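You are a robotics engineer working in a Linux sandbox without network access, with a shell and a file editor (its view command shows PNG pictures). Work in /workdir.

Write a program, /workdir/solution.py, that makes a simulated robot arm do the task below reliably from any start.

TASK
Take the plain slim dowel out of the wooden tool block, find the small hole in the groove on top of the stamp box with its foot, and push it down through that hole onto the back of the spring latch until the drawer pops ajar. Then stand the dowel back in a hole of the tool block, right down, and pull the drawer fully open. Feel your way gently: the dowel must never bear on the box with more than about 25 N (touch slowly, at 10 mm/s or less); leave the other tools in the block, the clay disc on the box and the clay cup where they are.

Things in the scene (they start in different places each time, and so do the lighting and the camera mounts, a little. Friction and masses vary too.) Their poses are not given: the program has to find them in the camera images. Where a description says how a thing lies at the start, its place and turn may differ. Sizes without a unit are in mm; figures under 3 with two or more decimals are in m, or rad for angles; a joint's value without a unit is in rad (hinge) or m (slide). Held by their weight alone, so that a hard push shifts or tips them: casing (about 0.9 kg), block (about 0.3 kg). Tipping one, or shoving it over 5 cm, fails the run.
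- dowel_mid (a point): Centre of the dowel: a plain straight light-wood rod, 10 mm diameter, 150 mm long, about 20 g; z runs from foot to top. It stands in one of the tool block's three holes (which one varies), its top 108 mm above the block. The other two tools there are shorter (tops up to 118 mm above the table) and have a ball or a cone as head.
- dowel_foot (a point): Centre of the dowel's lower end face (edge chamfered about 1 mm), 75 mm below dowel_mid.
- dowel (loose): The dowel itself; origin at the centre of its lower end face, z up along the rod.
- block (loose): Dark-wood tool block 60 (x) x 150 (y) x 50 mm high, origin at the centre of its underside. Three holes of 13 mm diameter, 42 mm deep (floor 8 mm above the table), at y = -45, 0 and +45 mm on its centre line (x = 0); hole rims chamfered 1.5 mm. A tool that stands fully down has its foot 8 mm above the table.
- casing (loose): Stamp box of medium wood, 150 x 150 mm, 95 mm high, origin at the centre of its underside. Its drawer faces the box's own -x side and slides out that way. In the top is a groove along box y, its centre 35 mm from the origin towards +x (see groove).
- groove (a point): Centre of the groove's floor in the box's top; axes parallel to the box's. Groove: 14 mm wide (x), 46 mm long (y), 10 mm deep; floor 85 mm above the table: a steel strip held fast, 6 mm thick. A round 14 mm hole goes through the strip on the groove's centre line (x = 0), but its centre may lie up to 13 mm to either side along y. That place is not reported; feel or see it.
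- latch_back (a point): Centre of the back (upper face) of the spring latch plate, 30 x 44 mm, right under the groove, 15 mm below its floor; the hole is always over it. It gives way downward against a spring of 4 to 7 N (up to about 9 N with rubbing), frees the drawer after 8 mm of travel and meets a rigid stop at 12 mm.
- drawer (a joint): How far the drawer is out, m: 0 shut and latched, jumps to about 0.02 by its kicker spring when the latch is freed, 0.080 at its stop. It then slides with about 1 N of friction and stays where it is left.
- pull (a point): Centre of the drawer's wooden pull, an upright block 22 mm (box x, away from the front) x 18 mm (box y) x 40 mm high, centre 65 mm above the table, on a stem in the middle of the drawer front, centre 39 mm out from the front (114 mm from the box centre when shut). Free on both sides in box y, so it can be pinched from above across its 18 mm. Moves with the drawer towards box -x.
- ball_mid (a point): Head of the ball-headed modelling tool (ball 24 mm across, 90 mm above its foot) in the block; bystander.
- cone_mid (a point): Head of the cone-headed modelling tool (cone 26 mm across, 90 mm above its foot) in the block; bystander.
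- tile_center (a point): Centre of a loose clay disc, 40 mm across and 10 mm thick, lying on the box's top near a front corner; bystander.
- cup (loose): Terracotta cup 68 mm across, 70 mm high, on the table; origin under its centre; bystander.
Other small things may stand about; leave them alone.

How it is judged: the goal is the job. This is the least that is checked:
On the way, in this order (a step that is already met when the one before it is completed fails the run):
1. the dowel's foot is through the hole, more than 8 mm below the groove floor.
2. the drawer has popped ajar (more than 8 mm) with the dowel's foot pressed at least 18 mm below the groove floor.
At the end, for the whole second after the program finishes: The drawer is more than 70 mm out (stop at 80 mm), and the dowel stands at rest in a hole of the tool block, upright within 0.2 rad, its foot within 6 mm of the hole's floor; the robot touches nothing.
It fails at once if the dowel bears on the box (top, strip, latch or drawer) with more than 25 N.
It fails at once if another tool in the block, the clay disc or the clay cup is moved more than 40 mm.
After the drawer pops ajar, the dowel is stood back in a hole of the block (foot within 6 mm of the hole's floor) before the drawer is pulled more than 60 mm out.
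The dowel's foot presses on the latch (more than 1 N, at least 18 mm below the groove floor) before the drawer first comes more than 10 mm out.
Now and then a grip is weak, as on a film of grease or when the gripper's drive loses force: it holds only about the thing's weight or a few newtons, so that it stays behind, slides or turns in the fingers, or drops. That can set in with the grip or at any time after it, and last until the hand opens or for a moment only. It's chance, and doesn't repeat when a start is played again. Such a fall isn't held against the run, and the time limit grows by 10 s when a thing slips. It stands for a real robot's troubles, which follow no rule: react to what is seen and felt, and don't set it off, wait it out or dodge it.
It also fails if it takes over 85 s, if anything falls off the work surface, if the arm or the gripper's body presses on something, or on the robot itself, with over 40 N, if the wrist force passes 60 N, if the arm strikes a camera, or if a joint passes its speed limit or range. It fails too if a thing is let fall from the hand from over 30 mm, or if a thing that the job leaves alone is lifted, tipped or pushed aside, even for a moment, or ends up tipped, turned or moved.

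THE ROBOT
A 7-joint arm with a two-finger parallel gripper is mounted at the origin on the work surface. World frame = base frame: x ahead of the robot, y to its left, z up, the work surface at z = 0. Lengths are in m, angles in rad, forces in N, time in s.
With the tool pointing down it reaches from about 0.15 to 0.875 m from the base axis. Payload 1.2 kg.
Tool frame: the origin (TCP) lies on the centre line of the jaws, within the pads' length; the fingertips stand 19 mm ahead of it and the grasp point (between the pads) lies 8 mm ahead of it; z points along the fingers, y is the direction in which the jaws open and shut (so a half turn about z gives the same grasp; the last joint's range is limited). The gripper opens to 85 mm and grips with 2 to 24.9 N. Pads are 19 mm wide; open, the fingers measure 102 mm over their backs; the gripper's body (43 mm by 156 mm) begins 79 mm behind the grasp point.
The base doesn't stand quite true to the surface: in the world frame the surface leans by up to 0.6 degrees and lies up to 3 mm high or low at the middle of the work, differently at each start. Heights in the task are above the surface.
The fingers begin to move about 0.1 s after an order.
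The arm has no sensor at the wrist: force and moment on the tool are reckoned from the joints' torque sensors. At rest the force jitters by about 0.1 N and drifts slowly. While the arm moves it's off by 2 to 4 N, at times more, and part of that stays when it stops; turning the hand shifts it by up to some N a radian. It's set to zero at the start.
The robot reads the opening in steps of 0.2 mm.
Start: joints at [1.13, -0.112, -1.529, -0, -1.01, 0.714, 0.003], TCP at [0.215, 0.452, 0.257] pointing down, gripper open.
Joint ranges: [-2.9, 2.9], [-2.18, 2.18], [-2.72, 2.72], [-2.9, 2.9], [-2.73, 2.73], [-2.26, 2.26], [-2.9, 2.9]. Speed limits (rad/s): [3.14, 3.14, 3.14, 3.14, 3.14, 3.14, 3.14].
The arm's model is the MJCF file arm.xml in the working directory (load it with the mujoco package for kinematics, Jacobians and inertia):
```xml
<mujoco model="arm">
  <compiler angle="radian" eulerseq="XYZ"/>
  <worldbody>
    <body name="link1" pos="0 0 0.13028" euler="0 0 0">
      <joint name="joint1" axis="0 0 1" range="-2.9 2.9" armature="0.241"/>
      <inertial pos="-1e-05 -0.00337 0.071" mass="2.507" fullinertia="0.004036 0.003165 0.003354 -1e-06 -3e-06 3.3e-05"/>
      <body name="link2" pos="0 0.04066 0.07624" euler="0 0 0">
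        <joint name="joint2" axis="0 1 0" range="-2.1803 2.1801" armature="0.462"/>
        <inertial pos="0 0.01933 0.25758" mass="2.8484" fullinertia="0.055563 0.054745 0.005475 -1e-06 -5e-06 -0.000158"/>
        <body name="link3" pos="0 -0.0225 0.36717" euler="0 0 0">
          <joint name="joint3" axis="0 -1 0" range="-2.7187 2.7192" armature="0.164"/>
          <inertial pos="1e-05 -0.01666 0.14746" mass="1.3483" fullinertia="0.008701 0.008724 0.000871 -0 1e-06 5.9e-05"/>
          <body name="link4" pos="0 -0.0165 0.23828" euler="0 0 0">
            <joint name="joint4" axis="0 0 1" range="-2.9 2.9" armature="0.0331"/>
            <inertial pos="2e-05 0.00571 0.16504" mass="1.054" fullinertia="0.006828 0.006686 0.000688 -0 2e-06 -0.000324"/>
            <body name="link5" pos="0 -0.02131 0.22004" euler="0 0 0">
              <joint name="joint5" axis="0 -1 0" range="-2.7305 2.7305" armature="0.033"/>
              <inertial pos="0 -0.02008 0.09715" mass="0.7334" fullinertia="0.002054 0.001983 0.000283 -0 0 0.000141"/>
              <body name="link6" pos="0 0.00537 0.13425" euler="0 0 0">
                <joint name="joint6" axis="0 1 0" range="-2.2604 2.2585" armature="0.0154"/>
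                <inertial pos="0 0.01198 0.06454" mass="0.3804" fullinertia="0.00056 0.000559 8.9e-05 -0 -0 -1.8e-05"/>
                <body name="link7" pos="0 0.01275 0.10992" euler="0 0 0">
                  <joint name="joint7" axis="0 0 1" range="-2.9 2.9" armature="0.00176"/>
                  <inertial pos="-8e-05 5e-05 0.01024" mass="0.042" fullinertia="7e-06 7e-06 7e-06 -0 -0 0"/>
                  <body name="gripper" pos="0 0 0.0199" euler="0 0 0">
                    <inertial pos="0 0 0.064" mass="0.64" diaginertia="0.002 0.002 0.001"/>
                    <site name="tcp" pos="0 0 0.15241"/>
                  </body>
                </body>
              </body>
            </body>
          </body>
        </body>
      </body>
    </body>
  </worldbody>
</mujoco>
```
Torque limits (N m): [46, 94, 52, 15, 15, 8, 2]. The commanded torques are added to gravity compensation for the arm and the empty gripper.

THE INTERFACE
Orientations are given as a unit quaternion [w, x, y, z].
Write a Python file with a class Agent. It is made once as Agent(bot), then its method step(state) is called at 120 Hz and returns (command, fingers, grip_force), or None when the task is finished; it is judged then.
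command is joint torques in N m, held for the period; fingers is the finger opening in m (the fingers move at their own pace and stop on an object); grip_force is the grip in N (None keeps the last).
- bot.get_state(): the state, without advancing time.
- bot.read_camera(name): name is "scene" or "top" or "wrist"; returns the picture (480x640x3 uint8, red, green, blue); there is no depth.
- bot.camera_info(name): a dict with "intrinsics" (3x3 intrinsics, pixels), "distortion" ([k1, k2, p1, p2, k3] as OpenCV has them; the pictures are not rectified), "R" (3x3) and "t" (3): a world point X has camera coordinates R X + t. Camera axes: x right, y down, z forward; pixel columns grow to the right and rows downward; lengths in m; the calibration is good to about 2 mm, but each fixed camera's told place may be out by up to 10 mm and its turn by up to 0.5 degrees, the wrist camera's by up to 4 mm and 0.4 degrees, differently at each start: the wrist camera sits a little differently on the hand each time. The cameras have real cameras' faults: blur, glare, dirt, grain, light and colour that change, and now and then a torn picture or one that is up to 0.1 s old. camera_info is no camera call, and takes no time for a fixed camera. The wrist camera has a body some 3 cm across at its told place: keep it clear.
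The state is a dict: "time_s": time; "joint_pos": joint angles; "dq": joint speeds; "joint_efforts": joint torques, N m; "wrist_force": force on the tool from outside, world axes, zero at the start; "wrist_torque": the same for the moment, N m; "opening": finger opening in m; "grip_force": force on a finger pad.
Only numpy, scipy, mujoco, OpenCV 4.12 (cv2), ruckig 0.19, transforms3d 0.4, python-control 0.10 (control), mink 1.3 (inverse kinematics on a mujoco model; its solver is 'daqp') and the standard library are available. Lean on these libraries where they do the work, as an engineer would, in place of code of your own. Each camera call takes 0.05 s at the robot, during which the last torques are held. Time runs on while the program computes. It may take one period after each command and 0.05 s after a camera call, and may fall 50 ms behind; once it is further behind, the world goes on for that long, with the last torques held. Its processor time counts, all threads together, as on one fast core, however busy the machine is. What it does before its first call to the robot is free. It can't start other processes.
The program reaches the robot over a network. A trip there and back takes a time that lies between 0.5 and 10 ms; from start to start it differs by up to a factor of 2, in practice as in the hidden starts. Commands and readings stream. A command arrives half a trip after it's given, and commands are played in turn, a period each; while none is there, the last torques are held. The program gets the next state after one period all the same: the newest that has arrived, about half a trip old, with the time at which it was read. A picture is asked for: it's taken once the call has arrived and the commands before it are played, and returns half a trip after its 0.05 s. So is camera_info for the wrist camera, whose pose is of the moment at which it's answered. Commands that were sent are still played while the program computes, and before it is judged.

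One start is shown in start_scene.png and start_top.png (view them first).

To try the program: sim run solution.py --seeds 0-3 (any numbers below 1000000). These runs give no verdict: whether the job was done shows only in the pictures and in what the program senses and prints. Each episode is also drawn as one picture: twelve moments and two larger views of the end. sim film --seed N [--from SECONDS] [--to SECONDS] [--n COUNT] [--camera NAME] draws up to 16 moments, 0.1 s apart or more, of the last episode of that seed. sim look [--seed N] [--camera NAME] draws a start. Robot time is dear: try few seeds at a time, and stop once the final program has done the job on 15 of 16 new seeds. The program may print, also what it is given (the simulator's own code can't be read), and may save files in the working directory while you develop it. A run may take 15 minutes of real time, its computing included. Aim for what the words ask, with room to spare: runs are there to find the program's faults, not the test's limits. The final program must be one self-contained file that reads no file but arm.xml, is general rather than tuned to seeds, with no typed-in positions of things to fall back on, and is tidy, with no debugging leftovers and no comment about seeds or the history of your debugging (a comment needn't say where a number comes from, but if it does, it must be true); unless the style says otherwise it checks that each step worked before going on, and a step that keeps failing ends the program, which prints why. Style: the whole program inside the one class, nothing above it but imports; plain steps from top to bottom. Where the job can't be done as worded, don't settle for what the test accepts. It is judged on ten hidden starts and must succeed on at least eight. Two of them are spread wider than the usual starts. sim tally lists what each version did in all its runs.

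View /workdir/start_scene.png

View /workdir/start_top.png

```bash
cd /workdir; ls -la; cat arm.xml; sim --help; sim run --help; sim look --help; sim film --help; nproc; python -V
```

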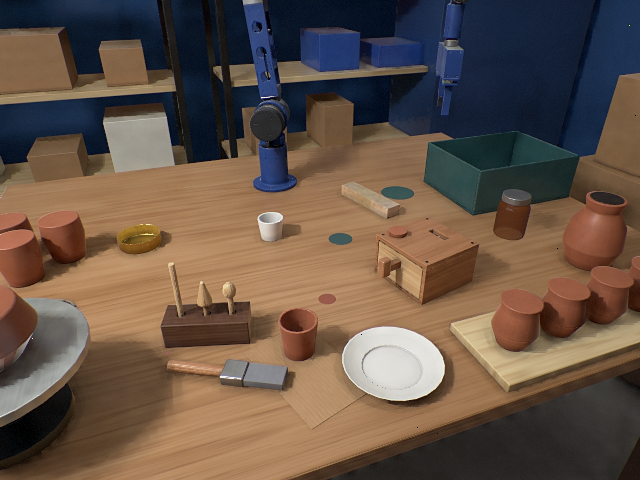

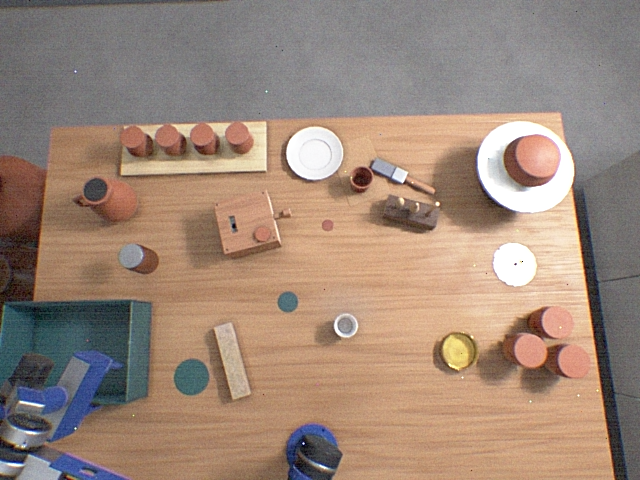

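```text
total 936
drwxr-xr-x  3 agent agent   4096 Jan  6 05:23 .
drwxr-xr-x 23 root  root    4096 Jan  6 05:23 ..
-rw-r--r--  1 agent agent   2393 Jan  1  1970 arm.xml
drwxr-xr-x  2 agent agent   4096 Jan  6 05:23 pics
-rw-r--r--  1 agent agent 416258 Jan  1  1970 start_scene.png
-rw-r--r--  1 agent agent 522402 Jan  1  1970 start_top.png
<mujoco model="arm">
  <compiler angle="radian" eulerseq="XYZ"/>
  <worldbody>
    <body name="link1" pos="0 0 0.13028" euler="0 0 0">
      <joint name="joint1" axis="0 0 1" range="-2.9 2.9" armature="0.241"/>
      <inertial pos="-1e-05 -0.00337 0.071" mass="2.507" fullinertia="0.004036 0.003165 0.003354 -1e-06 -3e-06 3.3e-05"/>
      <body name="link2" pos="0 0.04066 0.07624" euler="0 0 0">
        <joint name="joint2" axis="0 1 0" range="-2.1803 2.1801" armature="0.462"/>
        <inertial pos="0 0.01933 0.25758" mass="2.8484" fullinertia="0.055563 0.054745 0.005475 -1e-06 -5e-06 -0.000158"/>
        <body name="link3" pos="0 -0.0225 0.36717" euler="0 0 0">
          <joint name="joint3" axis="0 -1 0" range="-2.7187 2.7192" armature="0.164"/>
          <inertial pos="1e-05 -0.01666 0.14746" mass="1.3483" fullinertia="0.008701 0.008724 0.000871 -0 1e-06 5.9e-05"/>
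          <body name="link4" pos="0 -0.0165 0.23828" euler="0 0 0">
            <joint name="joint4" axis="0 0 1" range="-2.9 2.9" armature="0.0331"/>
            <inertial pos="2e-05 0.00571 0.16504" mass="1.054" fullinertia="0.006828 0.006686 0.000688 -0 2e-06 -0.000324"/>
            <body name="link5" pos="0 -0.02131 0.22004" euler="0 0 0">
              <joint name="joint5" axis="0 -1 0" range="-2.7305 2.7305" armature="0.033"/>
              <inertial pos="0 -0.02008 0.09715" mass="0.7334" fullinertia="0.002054 0.001983 0.000283 -0 0 0.000141"/>
              <body name="link6" pos="0 0.00537 0.13425" euler="0 0 0">
                <joint name="joint6" axis="0 1 0" range="-2.2604 2.2585" armature="0.0154"/>
                <inertial pos="0 0.01198 0.06454" mass="0.3804" fullinertia="0.00056 0.000559 8.9e-05 -0 -0 -1.8e-05"/>
                <body name="link7" pos="0 0.01275 0.10992" euler="0 0 0">
                  <joint name="joint7" axis="0 0 1" range="-2.9 2.9" armature="0.00176"/>
                  <inertial pos="-8e-05 5e-05 0.01024" mass="0.042" fullinertia="7e-06 7e-06 7e-06 -0 -0 0"/>
                  <body name="gripper" pos="0 0 0.0199" euler="0 0 0">
                    <inertial pos="0 0 0.064" mass="0.64" diaginertia="0.002 0.002 0.001"/>
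                    <site name="tcp" pos="0 0 0.15241"/>
                  </body>
                </body>
              </body>
            </body>
          </body>
        </body>
      </body>
    </body>
  </worldbody>
</mujoco>usage: sim [-h] {run,look,film,tally} ...

positional arguments:
  {run,look,film,tally}

options:
  -h, --help            show this help message and exit
usage: sim run [-h] [--seeds SEEDS] [--film] program

positional arguments:
  program

options:
  -h, --help     show this help message and exit
  --seeds SEEDS
  --film
usage: sim look [-h] [--seed SEED] [--camera CAMERA]

options:
  -h, --help       show this help message and exit
  --seed SEED
  --camera CAMERA
usage: sim film [-h] [--seed SEED] [--from START] [--to STOP] [--n N]
                [--camera CAMERA]

options:
  -h, --help       show this help message and exit
  --seed SEED
  --from START
  --to STOP
  --n N
  --camera CAMERA
4
Python 3.13.15
```

```bash
cd /workdir; for s in 0 1 2 3 4 5 6 7; do for c in top scene; do sim look --seed $s --camera $c; done; done; sim look --seed 0 --camera wrist; ls pics; sim tally
```

```text
picture: /workdir/pics/look_1.png
picture: /workdir/pics/look_2.png
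picture: /workdir/pics/look_3.png
picture: /workdir/pics/look_4.png
picture: /workdir/pics/look_5.png
picture: /workdir/pics/look_6.png
picture: /workdir/pics/look_7.png
picture: /workdir/pics/look_8.png
picture: /workdir/pics/look_9.png
picture: /workdir/pics/look_10.png
picture: /workdir/pics/look_11.png
picture: /workdir/pics/look_12.png
picture: /workdir/pics/look_13.png
picture: /workdir/pics/look_14.png
picture: /workdir/pics/look_15.png
picture: /workdir/pics/look_16.png
picture: /workdir/pics/look_17.png
look_1.png
look_10.png
look_11.png
look_12.png
look_13.png
look_14.png
look_15.png
look_16.png
look_17.png
look_2.png
look_3.png
look_4.png
look_5.png
look_6.png
look_7.png
look_8.png
look_9.png
no runs yet
```

```bash
cd /workdir; cat > mont.py <<E
import cv2,sys,numpy as np
def mont(fs,out,cols=3,sc=1):
    ims=[cv2.imread(f) if isinstance(f,str) else f for f in fs]
    if sc!=1: ims=[cv2.resize(i,None,fx=sc,fy=sc,interpolation=cv2.INTER_AREA if sc<1 else cv2.INTER_CUBIC) for i in ims]
    while len(ims)%cols: ims.append(np.zeros_like(ims[0]))
    cv2.imwrite(out,np.vstack([np.hstack(ims[i:i+cols]) for i in range(0,len(ims),cols)]))
E
python -c "
from mont import *
mont([f'pics/look_{i}.png' for i in range(1,17,2)]+['pics/look_17.png'],'a.png')
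mont([f'pics/look_{i}.png' for i in range(2,17,2)],'b.png')"
```

View /workdir/a.png

View /workdir/b.png

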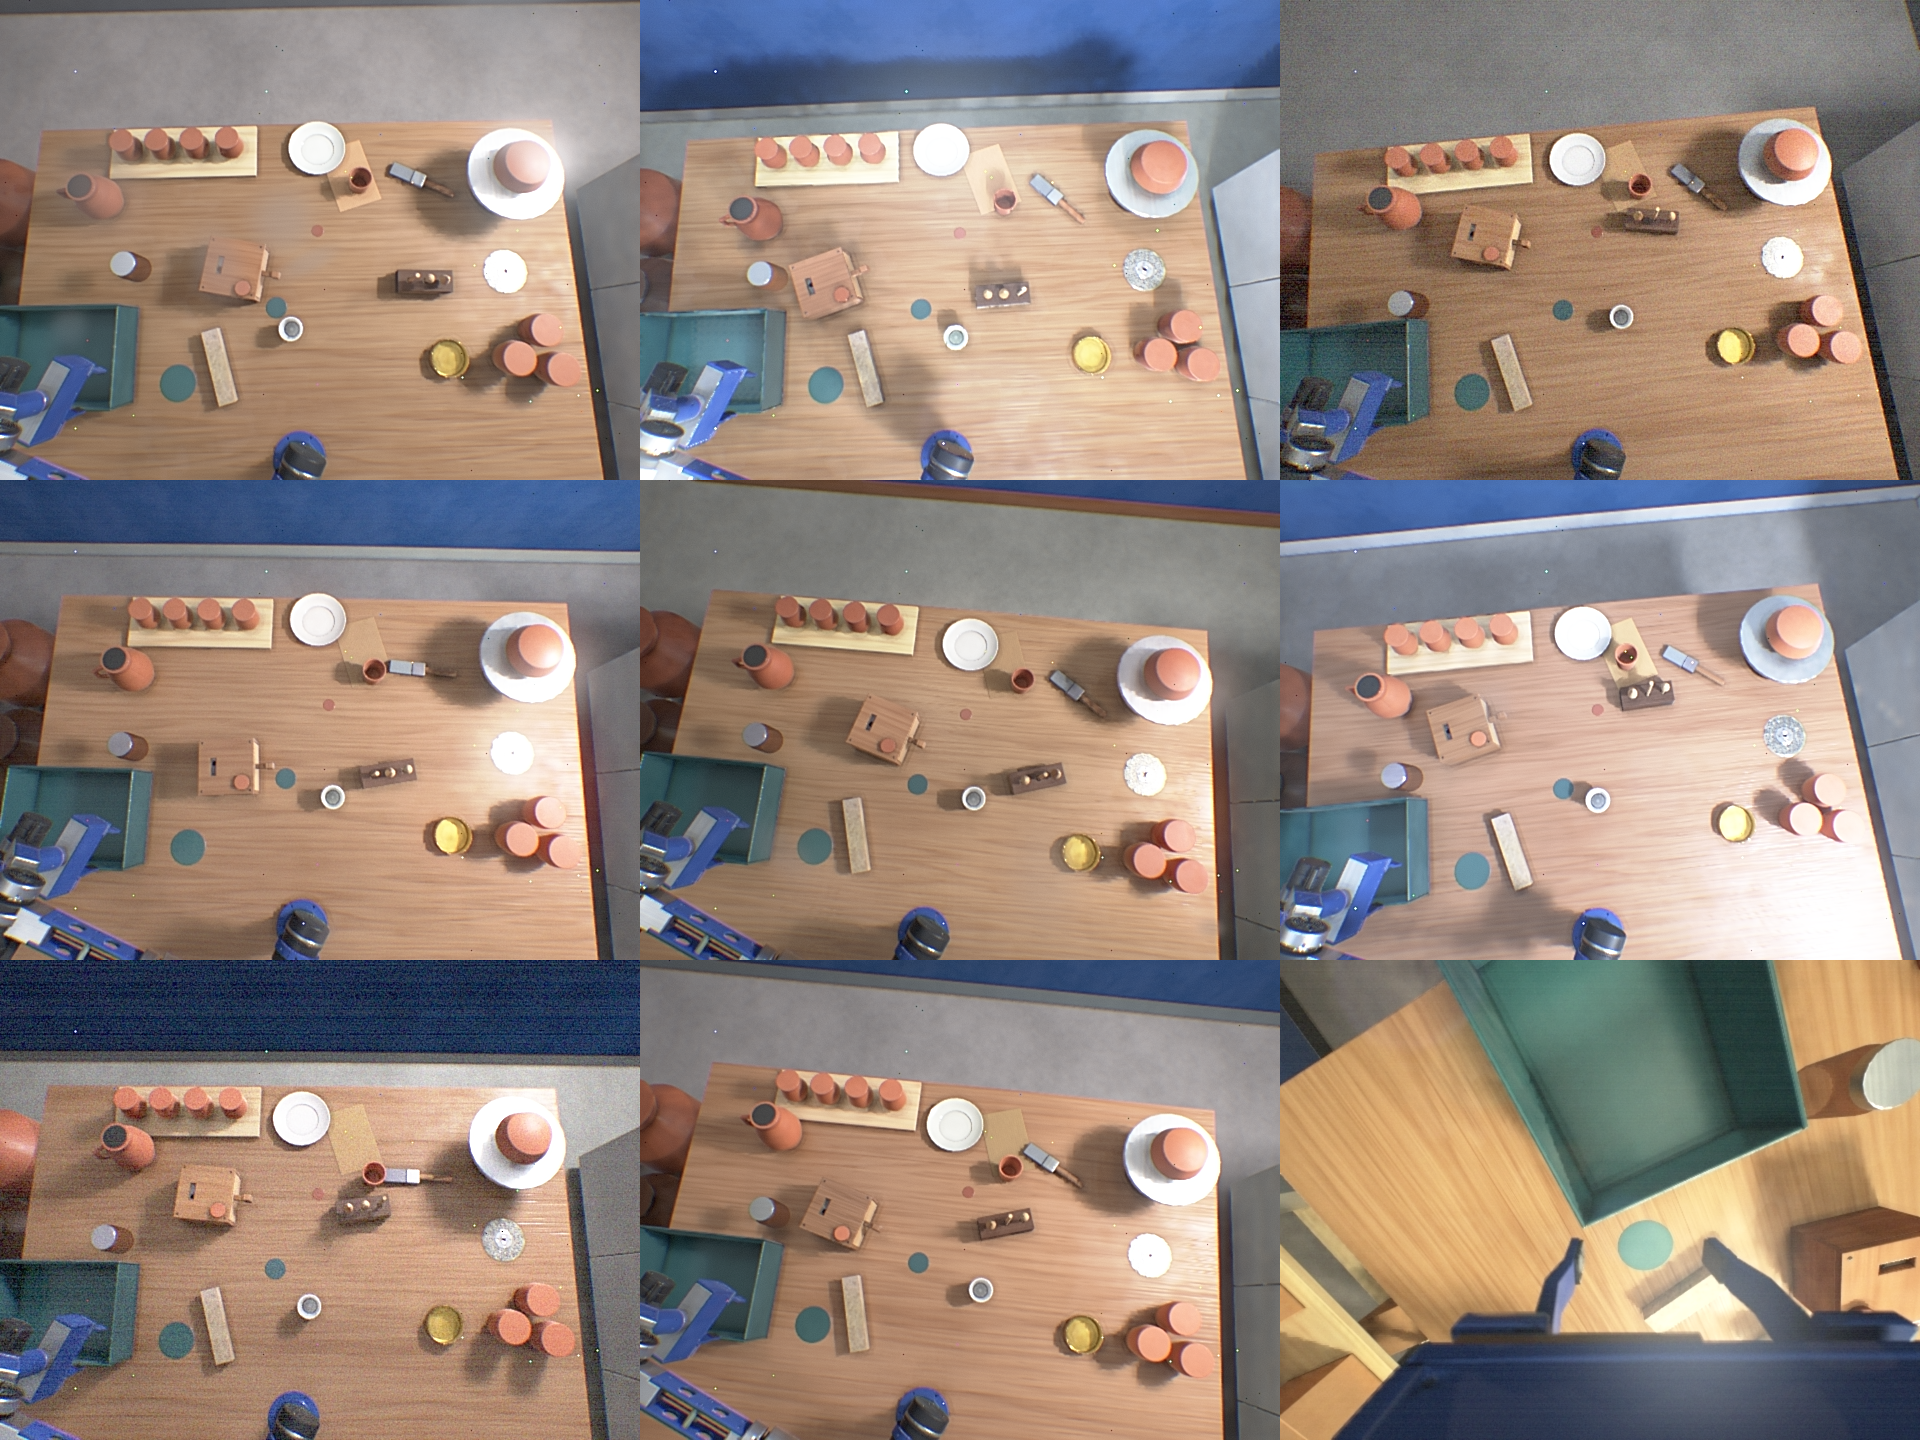

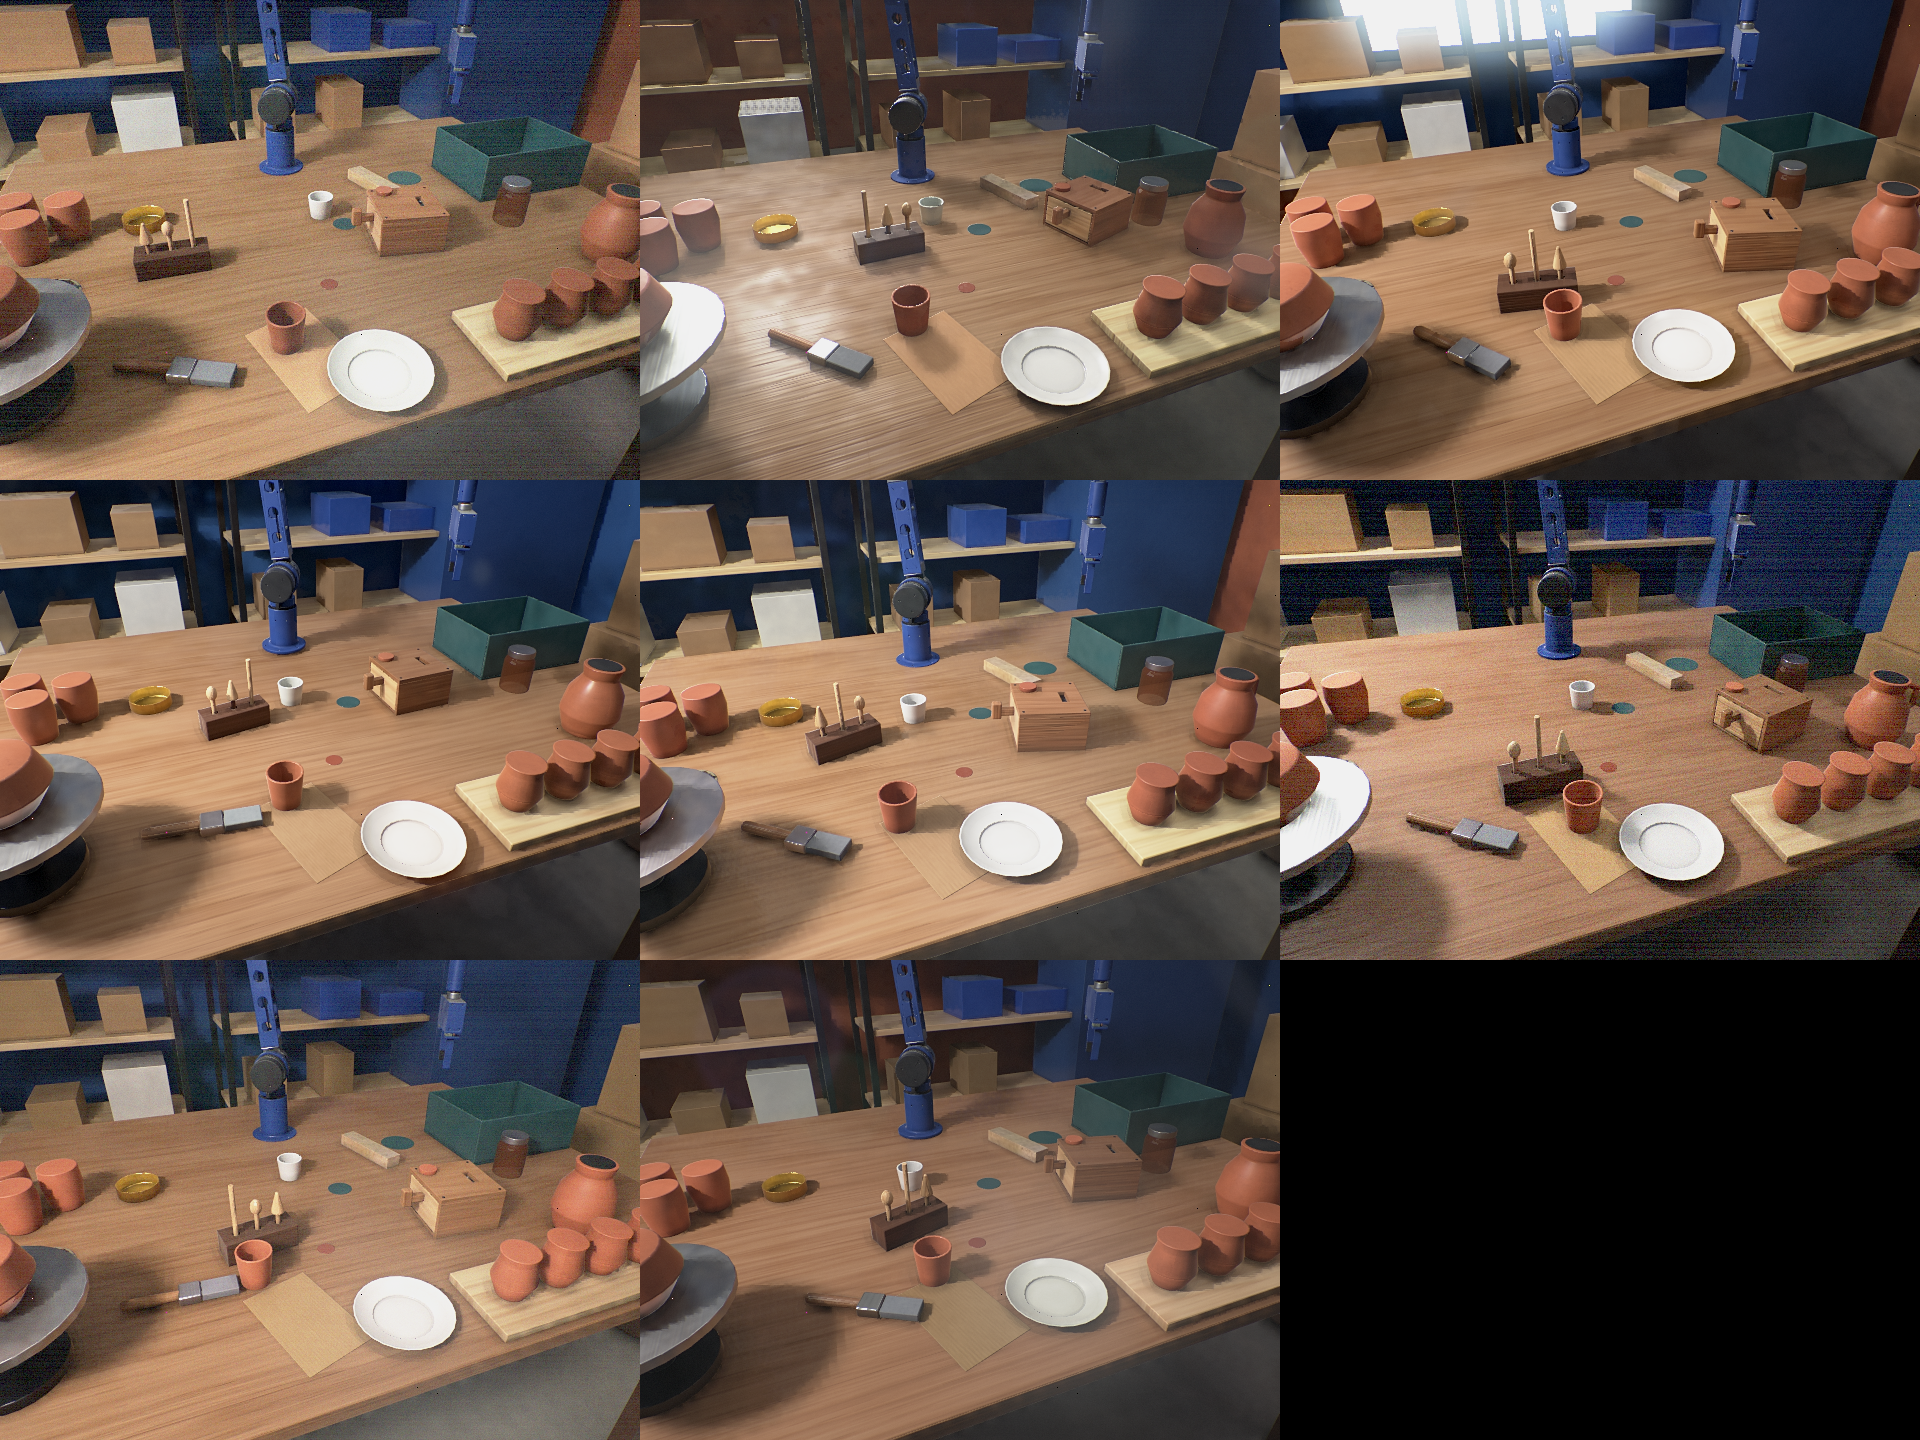

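```bash
cd /workdir; mkdir -p d; cat > p0.py <<'E'
import numpy as np, mujoco, cv2, pickle, time
np.set_printoptions(precision=4,suppress=True,linewidth=160)
class Agent:
    def __init__(s,bot):
        s.bot=bot; m=mujoco.MjModel.from_xml_path('arm.xml'); d=mujoco.MjData(m)
        st=bot.get_state(); print(st)
        d.qpos[:]=st['joint_pos']; mujoco.mj_forward(m,d)
        p=d.site_xpos[0];R=d.site_xmat[0].reshape(3,3); print(p,R)
        M=np.zeros((7,7)); mujoco.mj_fullM(m,d,M) if False else None
        for c in ['top','scene','wrist']:
            i=bot.camera_info(c); print(c,i); C=-np.array(i['R']).T@i['t']; print('C',C)
        print('in tool',R.T@(C-p),R.T@np.array(i['R']).T)
        print(mujoco.__version__, [x for x in dir(bot) if x[0]!='_'])
    def step(s,st): return None
E
sim run p0.py --seeds 0
```

```text
seed 0: ran (1.3 s)
  peaks (forces smoothed over 0.04 s; joint_speed as a share of its limit): {'wrist_N': 0.55, 'joint_speed': 0.03}
  printed:
    {'time_s': 0.0, 'joint_pos': array([ 1.1327, -0.1079, -1.5337,  0.0029, -1.0156,  0.7139,  0.0035]), 'dq': array([-0.0027, -0.0011, -0.0023, -0.0001,  0.0012,  0.0042,  0.0004]), 'joint_efforts': array([ -0.0873, -12.9704,  15.3003,  -0.2841,   1.2477,   0.0526,   0.057 ]), 'wrist_force': array([0., 0., 0.]), 'wrist_torque': array([-0.0019, -0.0012, -0.0028]), 'grip_force': 0.0, 'opening': 0.08468}
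    [0.211  0.4495 0.2529] [[-0.427  -0.9042 -0.0084]
     [-0.9042  0.427  -0.0112]
     [ 0.0137  0.0028 -0.9999]]
    top {'intrinsics': array([[432.27,   0.  , 321.58],
           [  0.  , 431.83, 240.52],
           [  0.  ,   0.  ,   1.  ]]), 'distortion': array([-0.0533,  0.0613,  0.0001,  0.0002, -0.0203]), 'R': array([[-0.0279, -0.9996, -0.0081],
           [-0.9779,  0.0289, -0.2072],
           [ 0.2073,  0.0021, -0.9783]]), 't': array([-0.0553,  0.5856,  1.1393])}
    C [ 0.3348 -0.0746  1.2354]
    scene {'intrinsics': array([[460.7467,   0.    , 322.04  ],
           [  0.    , 460.8867, 240.0533],
           [  0.    ,   0.    ,   1.    ]]), 'distortion': array([0., 0., 0., 0., 0.]), 'R': array([[ 0.3279,  0.9446,  0.0118],
           [ 0.499 , -0.1626, -0.8512],
           [-0.8022,  0.285 , -0.5247]]), 't': array([-0.1319, -0.2159,  1.4646])}
    C [ 1.3259 -0.328   0.5863]
    wrist {'intrinsics': array([[232.456 ,   0.    , 328.9102],
           [  0.    , 232.369 , 244.1814],
           [  0.    ,   0.    ,   1.    ]]), 'distortion': array([0., 0., 0., 0., 0.]), 'R': array([[ 0.9045, -0.4264, -0.0024],
           [-0.4078, -0.8667,  0.2875],
           [-0.1247, -0.259 , -0.9578]]), 't': array([0.0239, 0.4393, 0.5328])}
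    C [0.2239 0.5289 0.3841]
    in tool [-0.0755  0.0226 -0.1322] [[-0.0007  0.9616  0.2743]
     [-1.     -0.0006 -0.0006]
     [-0.0004 -0.2743  0.9616]]
    3.10.0 ['Unreachable', 'camera_info', 'get_state', 'read_camera']
1 run
```

```bash
cd /workdir; cat > p1.py <<'E'
import numpy as np, mujoco, cv2, pickle, time, mink, glob
from ruckig import Ruckig, InputParameter, Trajectory
from scipy.spatial.transform import Rotation as Rot
np.set_printoptions(precision=4,suppress=True,linewidth=160)
class Agent:
    DT=1/120
    def __init__(s,bot):
        s.bot=bot; s.m=mujoco.MjModel.from_xml_path('arm.xml'); s.d=mujoco.MjData(s.m)
        s.cfg=mink.Configuration(s.m)
        s.task=mink.FrameTask('tcp','site',1.0,0.5); s.post=mink.PostureTask(s.m,1e-2,gain=0.02)
        st=bot.get_state(); s.st=st
        s.q=np.array(st['joint_pos']); s.cfg.update(s.q); s.post.set_target(s.q); s.dq=np.zeros(7); s.ddq=np.zeros(7)
        p,R=s.fk(s.q); s.ref=np.r_[p,np.arctan2(-R[1,0],-R[0,0])]
        s.I=np.zeros(7); s.log=[]; s.pics=[]; s.g=s.run(); s.M=np.zeros((7,7))
    def fk(s,q):
        s.d.qpos[:]=q; mujoco.mj_kinematics(s.m,s.d); return s.d.site_xpos[0].copy(),s.d.site_xmat[0].reshape(3,3).copy()
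    def step(s,st):
        s.st=st
        try: next(s.g)
        except StopIteration:
            pickle.dump((s.log,s.pics),open('d/p1_%d.pkl'%len(glob.glob('d/p1_*')),'wb')); return None
        R=Rot.from_euler('z',s.ref[3]).as_matrix()@np.diag([-1,1,-1.])
        s.task.set_target(mink.SE3.from_rotation_and_translation(mink.SO3.from_matrix(R),s.ref[:3]))
        v=mink.solve_ik(s.cfg,[s.task,s.post],s.DT,'daqp',damping=1e-6)
        v=np.clip(v,-2.3,2.3)
        s.cfg.integrate_inplace(v,s.DT); s.q=s.cfg.q.copy()
        s.ddq+=0.5*(np.clip((v-s.dq)/s.DT,-15,15)-s.ddq); s.dq=v
        q=np.array(st['joint_pos']);dq=np.array(st['dq'])
        s.d.qpos[:]=q; s.d.qvel[:]=0; mujoco.mj_forward(s.m,s.d); g=s.d.qfrc_bias.copy()
        M=np.zeros((7,7))
        for i in range(7): mujoco.mj_mulM(s.m,s.d,M[i],np.eye(7)[i])
        e=s.q-2*s.DT*v-q; w=20
        s.I+=s.DT*M@e*w*w*4
        tau=M@(s.ddq+w*w*e+1.5*w*(v-dq))+s.I
        s.log.append(dict(st,qr=s.q.copy(),v=v,tau=tau,g=g,ref=s.ref.copy(),p=s.d.site_xpos[0].copy(),I=s.I.copy(),cpu=time.process_time()))
        return tau,0.085,20
    def move(s,goal,v=0.4,a=1.0):
        i=InputParameter(4); i.current_position=s.ref.tolist(); i.target_position=list(goal)
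        i.max_velocity=[v]*3+[1.8]; i.max_acceleration=[a]*3+[5]; i.max_jerk=[8*a]*3+[40]
        tr=Trajectory(4); Ruckig(4).calculate(i,tr)
        for t in np.arange(s.DT,tr.duration+s.DT,s.DT):
            s.ref=np.array(tr.at_time(min(t,tr.duration))[0]); yield
    def wait(s,t):
        for _ in range(int(t*120)): yield
    def snap(s,c):
        im=s.bot.read_camera(c); s.pics.append((c,im,s.bot.camera_info(c),s.bot.get_state()))
    def run(s):
        yield
        s.snap('top'); s.snap('scene')
        for g in [(.5,.25,.25,-1.57+3.14),(.5,.25,.2,0),(.5,.25,.2,-1.57),(.5,-.15,.22,-1.57),(.5,-.22,.22,0)]:
            yield from s.move(g); yield from s.wait(.6); s.snap('wrist')
        s.snap('scene')
        yield from s.move((.5,-.22,.20,0),0.008); yield from s.wait(.4)
        yield from s.move((.51,-.22,.20,0),0.008); yield from s.wait(.4)
E
sim run p1.py --seeds 0; python -c "import matplotlib" 
```

```text
seed 0: ran (16.31 s, 0.06 s of it while the program computed)
  peaks (forces smoothed over 0.04 s; joint_speed as a share of its limit): {'wrist_N': 19.55, 'joint_speed': 1.06}
seed 0 drawn, picture: /workdir/pics/film_2_0.png
1 run
```

```bash
cd /workdir; cat > pl.py <<'E'
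import pickle,sys,numpy as np,matplotlib; matplotlib.use('Agg'); import matplotlib.pyplot as P
from mont import *
log,pics=pickle.load(open(sys.argv[1],'rb'))[:2]
A=lambda k:np.array([l[k] for l in log]); t=A('time_s')
f,a=P.subplots(7,2,figsize=(20,14))
for j in range(7):
    a[j,0].plot(t,A('tau')[:,j],t,(A('joint_efforts')-A('g'))[:,j],t,A('I')[:,j],lw=.7); b=a[j,0].twinx(); b.plot(t,A('dq')[:,j],'k',lw=.4)
a[0,1].plot(t,1e3*(A('p')-A('ref')[:,:3])); a[0,1].set_ylim(-5,5);a[0,1].grid()
a[1,1].plot(t,A('wrist_force'));a[1,1].grid(); a[2,1].plot(t,(A('qr')-A('joint_pos')));a[2,1].set_ylim(-.05,.05); a[3,1].plot(t,A('joint_pos')); a[4,1].plot(t,A('wrist_torque')); a[5,1].plot(t,A('v')); a[6,1].plot(t[1:],np.diff(A('cpu')))
P.tight_layout();P.savefig('a.png',dpi=90)
mont([p[1][...,::-1] for p in pics if p[0]!='top'],'b.png')
E
python pl.py d/p1_0.pkl
```

View /workdir/a.png

View /workdir/b.png

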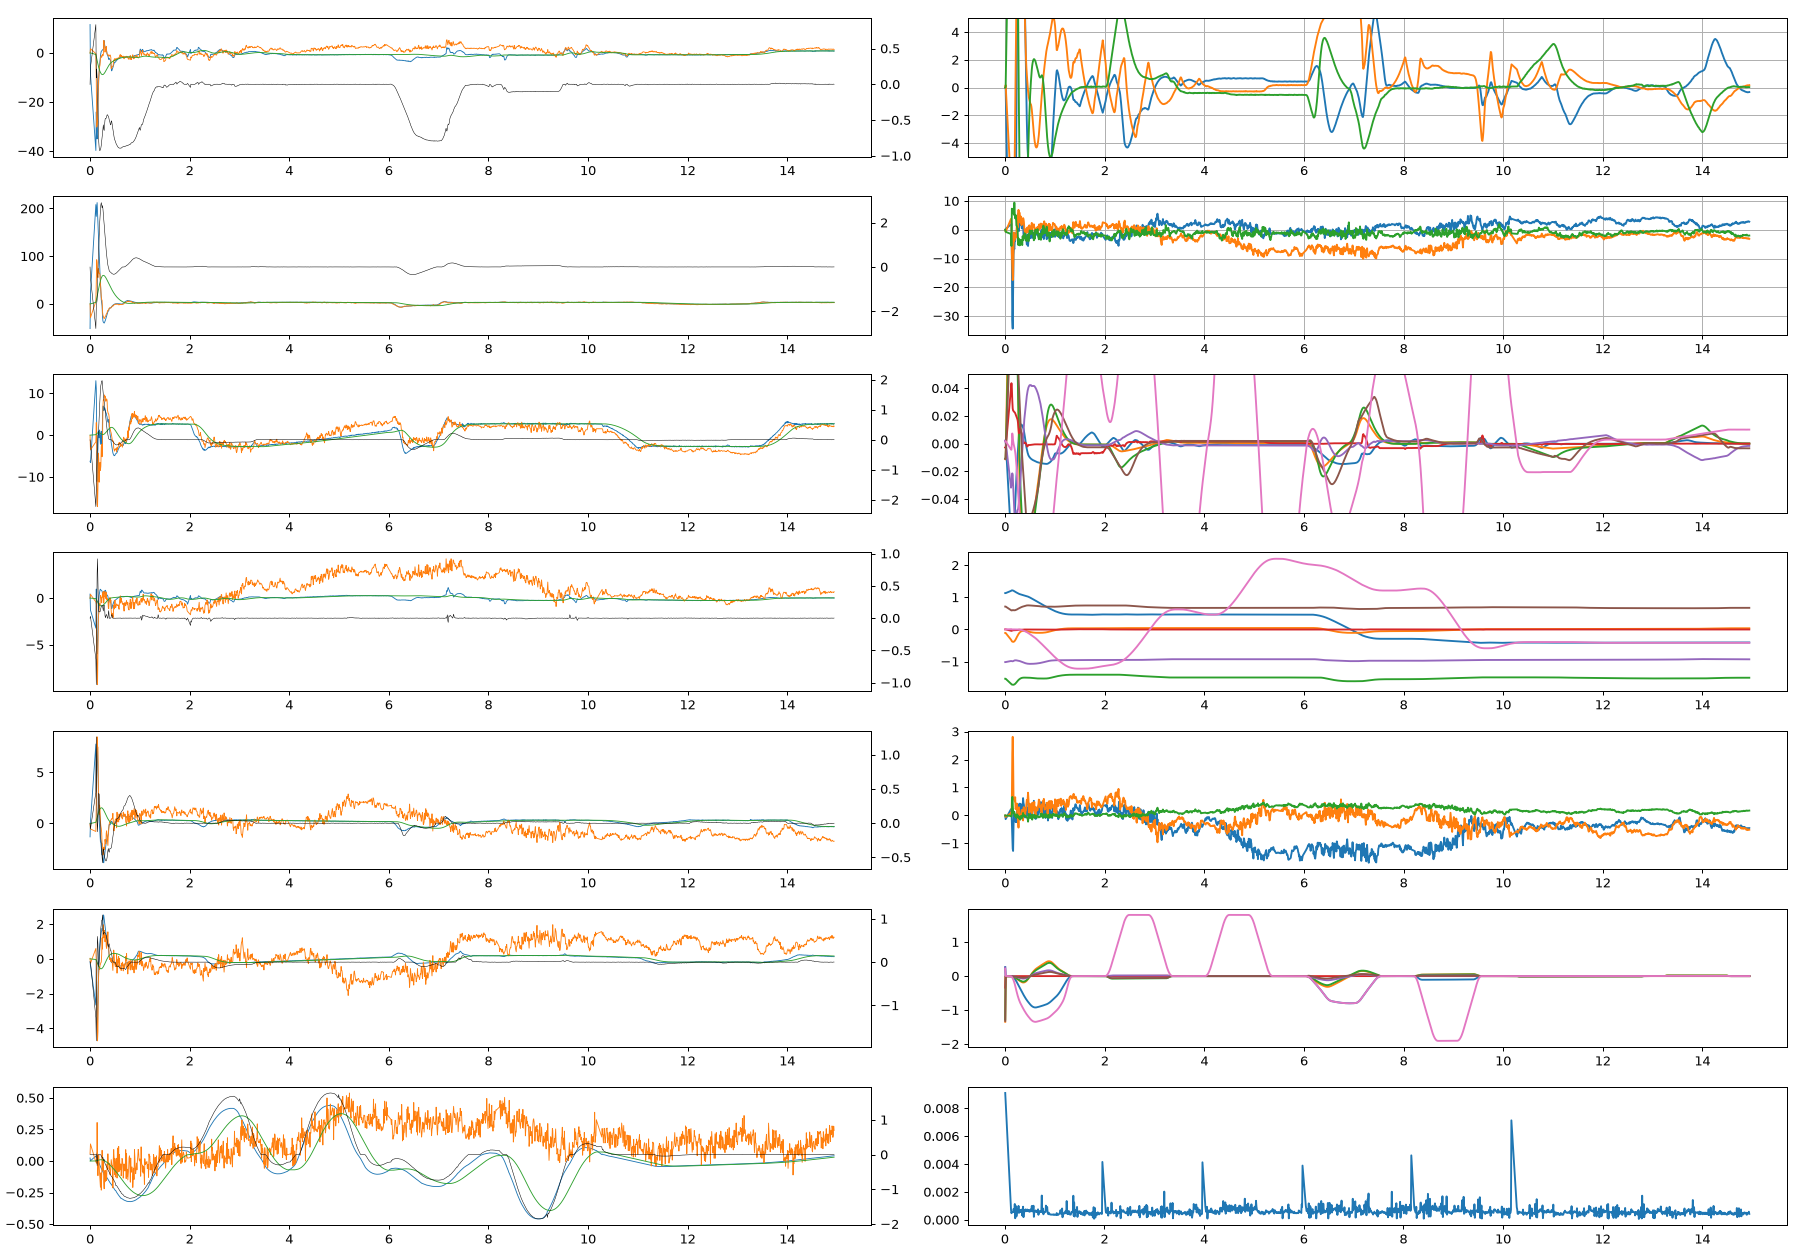

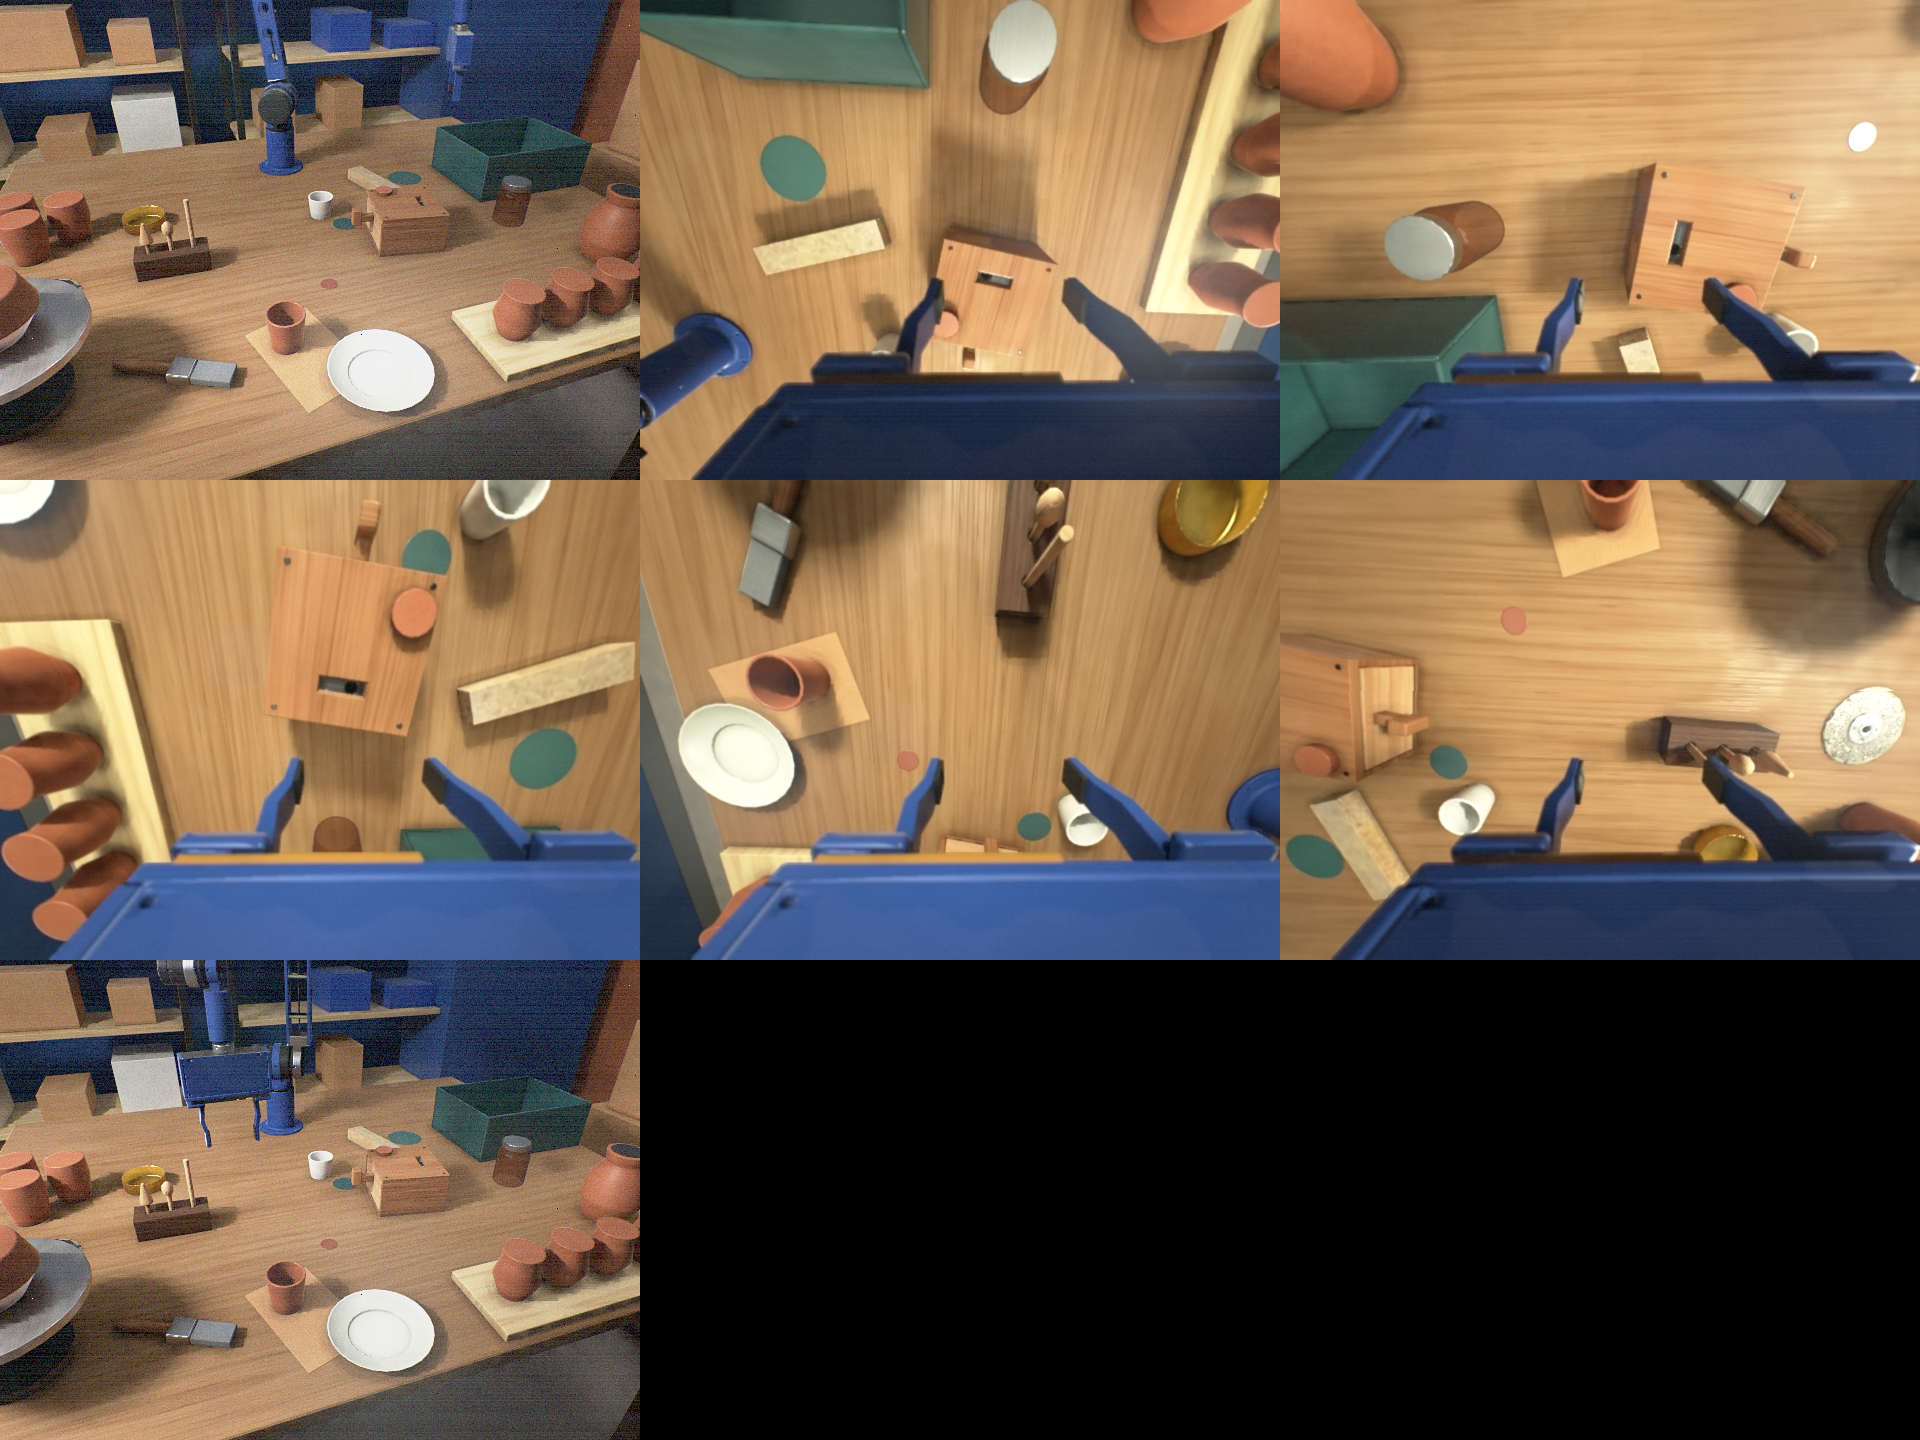

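```bash
cd /workdir; cat > fr.py <<'E'
import pickle,sys,numpy as np,mujoco,matplotlib; matplotlib.use('Agg'); import matplotlib.pyplot as P
from scipy.signal import savgol_filter as sg
np.set_printoptions(precision=3,suppress=True,linewidth=160)
log,pics=pickle.load(open(sys.argv[1],'rb'))[:2]
A=lambda k:np.array([l[k] for l in log]); t=A('time_s');q=A('joint_pos');dq=A('dq');tau=A('tau')
m=mujoco.MjModel.from_xml_path('arm.xml'); d=mujoco.MjData(m)
dd=sg(dq,11,2,deriv=1,delta=1/120,axis=0); ts=sg(np.roll(tau,2,0),11,2,axis=0); vs=sg(dq,11,2,axis=0)
r=[]
for i in range(len(t)):
    d.qpos[:]=q[i];d.qvel[:]=dq[i];d.qacc[:]=dd[i];mujoco.mj_inverse(m,d); r.append(ts[i]-(d.qfrc_inverse-log[i]['g']))
r=np.array(r);k=t>.7
f,a=P.subplots(7,3,figsize=(20,14))
for j in range(7):
    a[j,0].plot(vs[k,j],r[k,j],'.',ms=2);a[j,0].grid()
    kk=t>10; a[j,1].plot(q[kk,j],tau[kk,j],'.-',ms=2,lw=.3); a[j,2].plot(t[kk],dq[kk,j],lw=.5)
    s=k&(abs(vs[:,j])>.02); 
    if s.sum()>5: print(j,np.linalg.lstsq(np.c_[np.sign(vs[s,j]),vs[s,j],np.ones(s.sum())],r[s,j])[0], np.min(np.diff(np.unique(q[:,j]))))
P.tight_layout();P.savefig('a.png',dpi=80)
mujoco.mj_forward(m,d);M=np.zeros((7,7))
for i in range(7): mujoco.mj_mulM(m,d,M[i],np.eye(7)[i])
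print(M,log[-1]['g']); print(np.unique(np.round(np.diff(t),4),return_counts=True))
for c,im,ci,st in pics:
  if c=='wrist':
    d.qpos[:]=st['joint_pos'];mujoco.mj_forward(m,d);p=d.site_xpos[0];R=d.site_xmat[0].reshape(3,3)
    print(1e3*R.T@(-ci['R'].T@ci['t']-p),(R.T@ci['R'].T).ravel()*1e3)
E
python fr.py d/p1_0.pkl
```

View /workdir/a.png

```text
0 [1.    1.262 0.197] 2.3128948756223622e-10
1 [3.302 1.898 0.001] 3.1516331558401056e-10
2 [2.66  1.616 0.002] 1.0534684236063185e-10
3 [ 0.159  3.499 -0.005] 2.0251200336888348e-10
4 [ 0.311  0.874 -0.001] 2.7361701793182647e-10
5 [0.179 0.723 0.003] 6.47832454347963e-10
6 [ 0.032  0.226 -0.001] 3.5770780781874123e-10
[[ 1.033 -0.039  0.002  0.18   0.003 -0.    -0.001]
 [-0.039  1.907 -0.716  0.016 -0.03  -0.014  0.   ]
 [ 0.002 -0.716  0.959 -0.015  0.146 -0.043  0.   ]
 [ 0.18   0.016 -0.015  0.115 -0.002 -0.    -0.   ]
 [ 0.003 -0.03   0.146 -0.002  0.122 -0.045  0.   ]
 [-0.    -0.014 -0.043 -0.    -0.045  0.044 -0.   ]
 [-0.001  0.     0.    -0.     0.    -0.     0.003]] [  0.    -16.336  15.492  -0.275   1.304   0.003  -0.   ]
(array([0.008, 0.008, 0.058, 0.058, 0.067, 0.108, 0.108]), array([1160,  578,    1,    2,    1,    1,    1]))
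[ -75.487   22.606 -132.209] [   -0.671   961.644   274.3   -1000.       -0.547    -0.529    -0.359  -274.3     961.644]
[ -75.492   22.605 -132.214] [   -0.679   961.643   274.302 -1000.       -0.551    -0.545    -0.373  -274.303   961.643]
[ -75.551   22.418 -132.21 ] [   1.744  961.648  274.282 -999.998    1.781    0.113   -0.38  -274.282  961.649]
[ -75.494   22.611 -132.213] [   -0.684   961.649   274.282 -1000.       -0.558    -0.538    -0.364  -274.282   961.649]
[ -75.491   22.601 -132.226] [   -0.68    961.651   274.276 -1000.       -0.55     -0.551    -0.379  -274.276   961.651]
```

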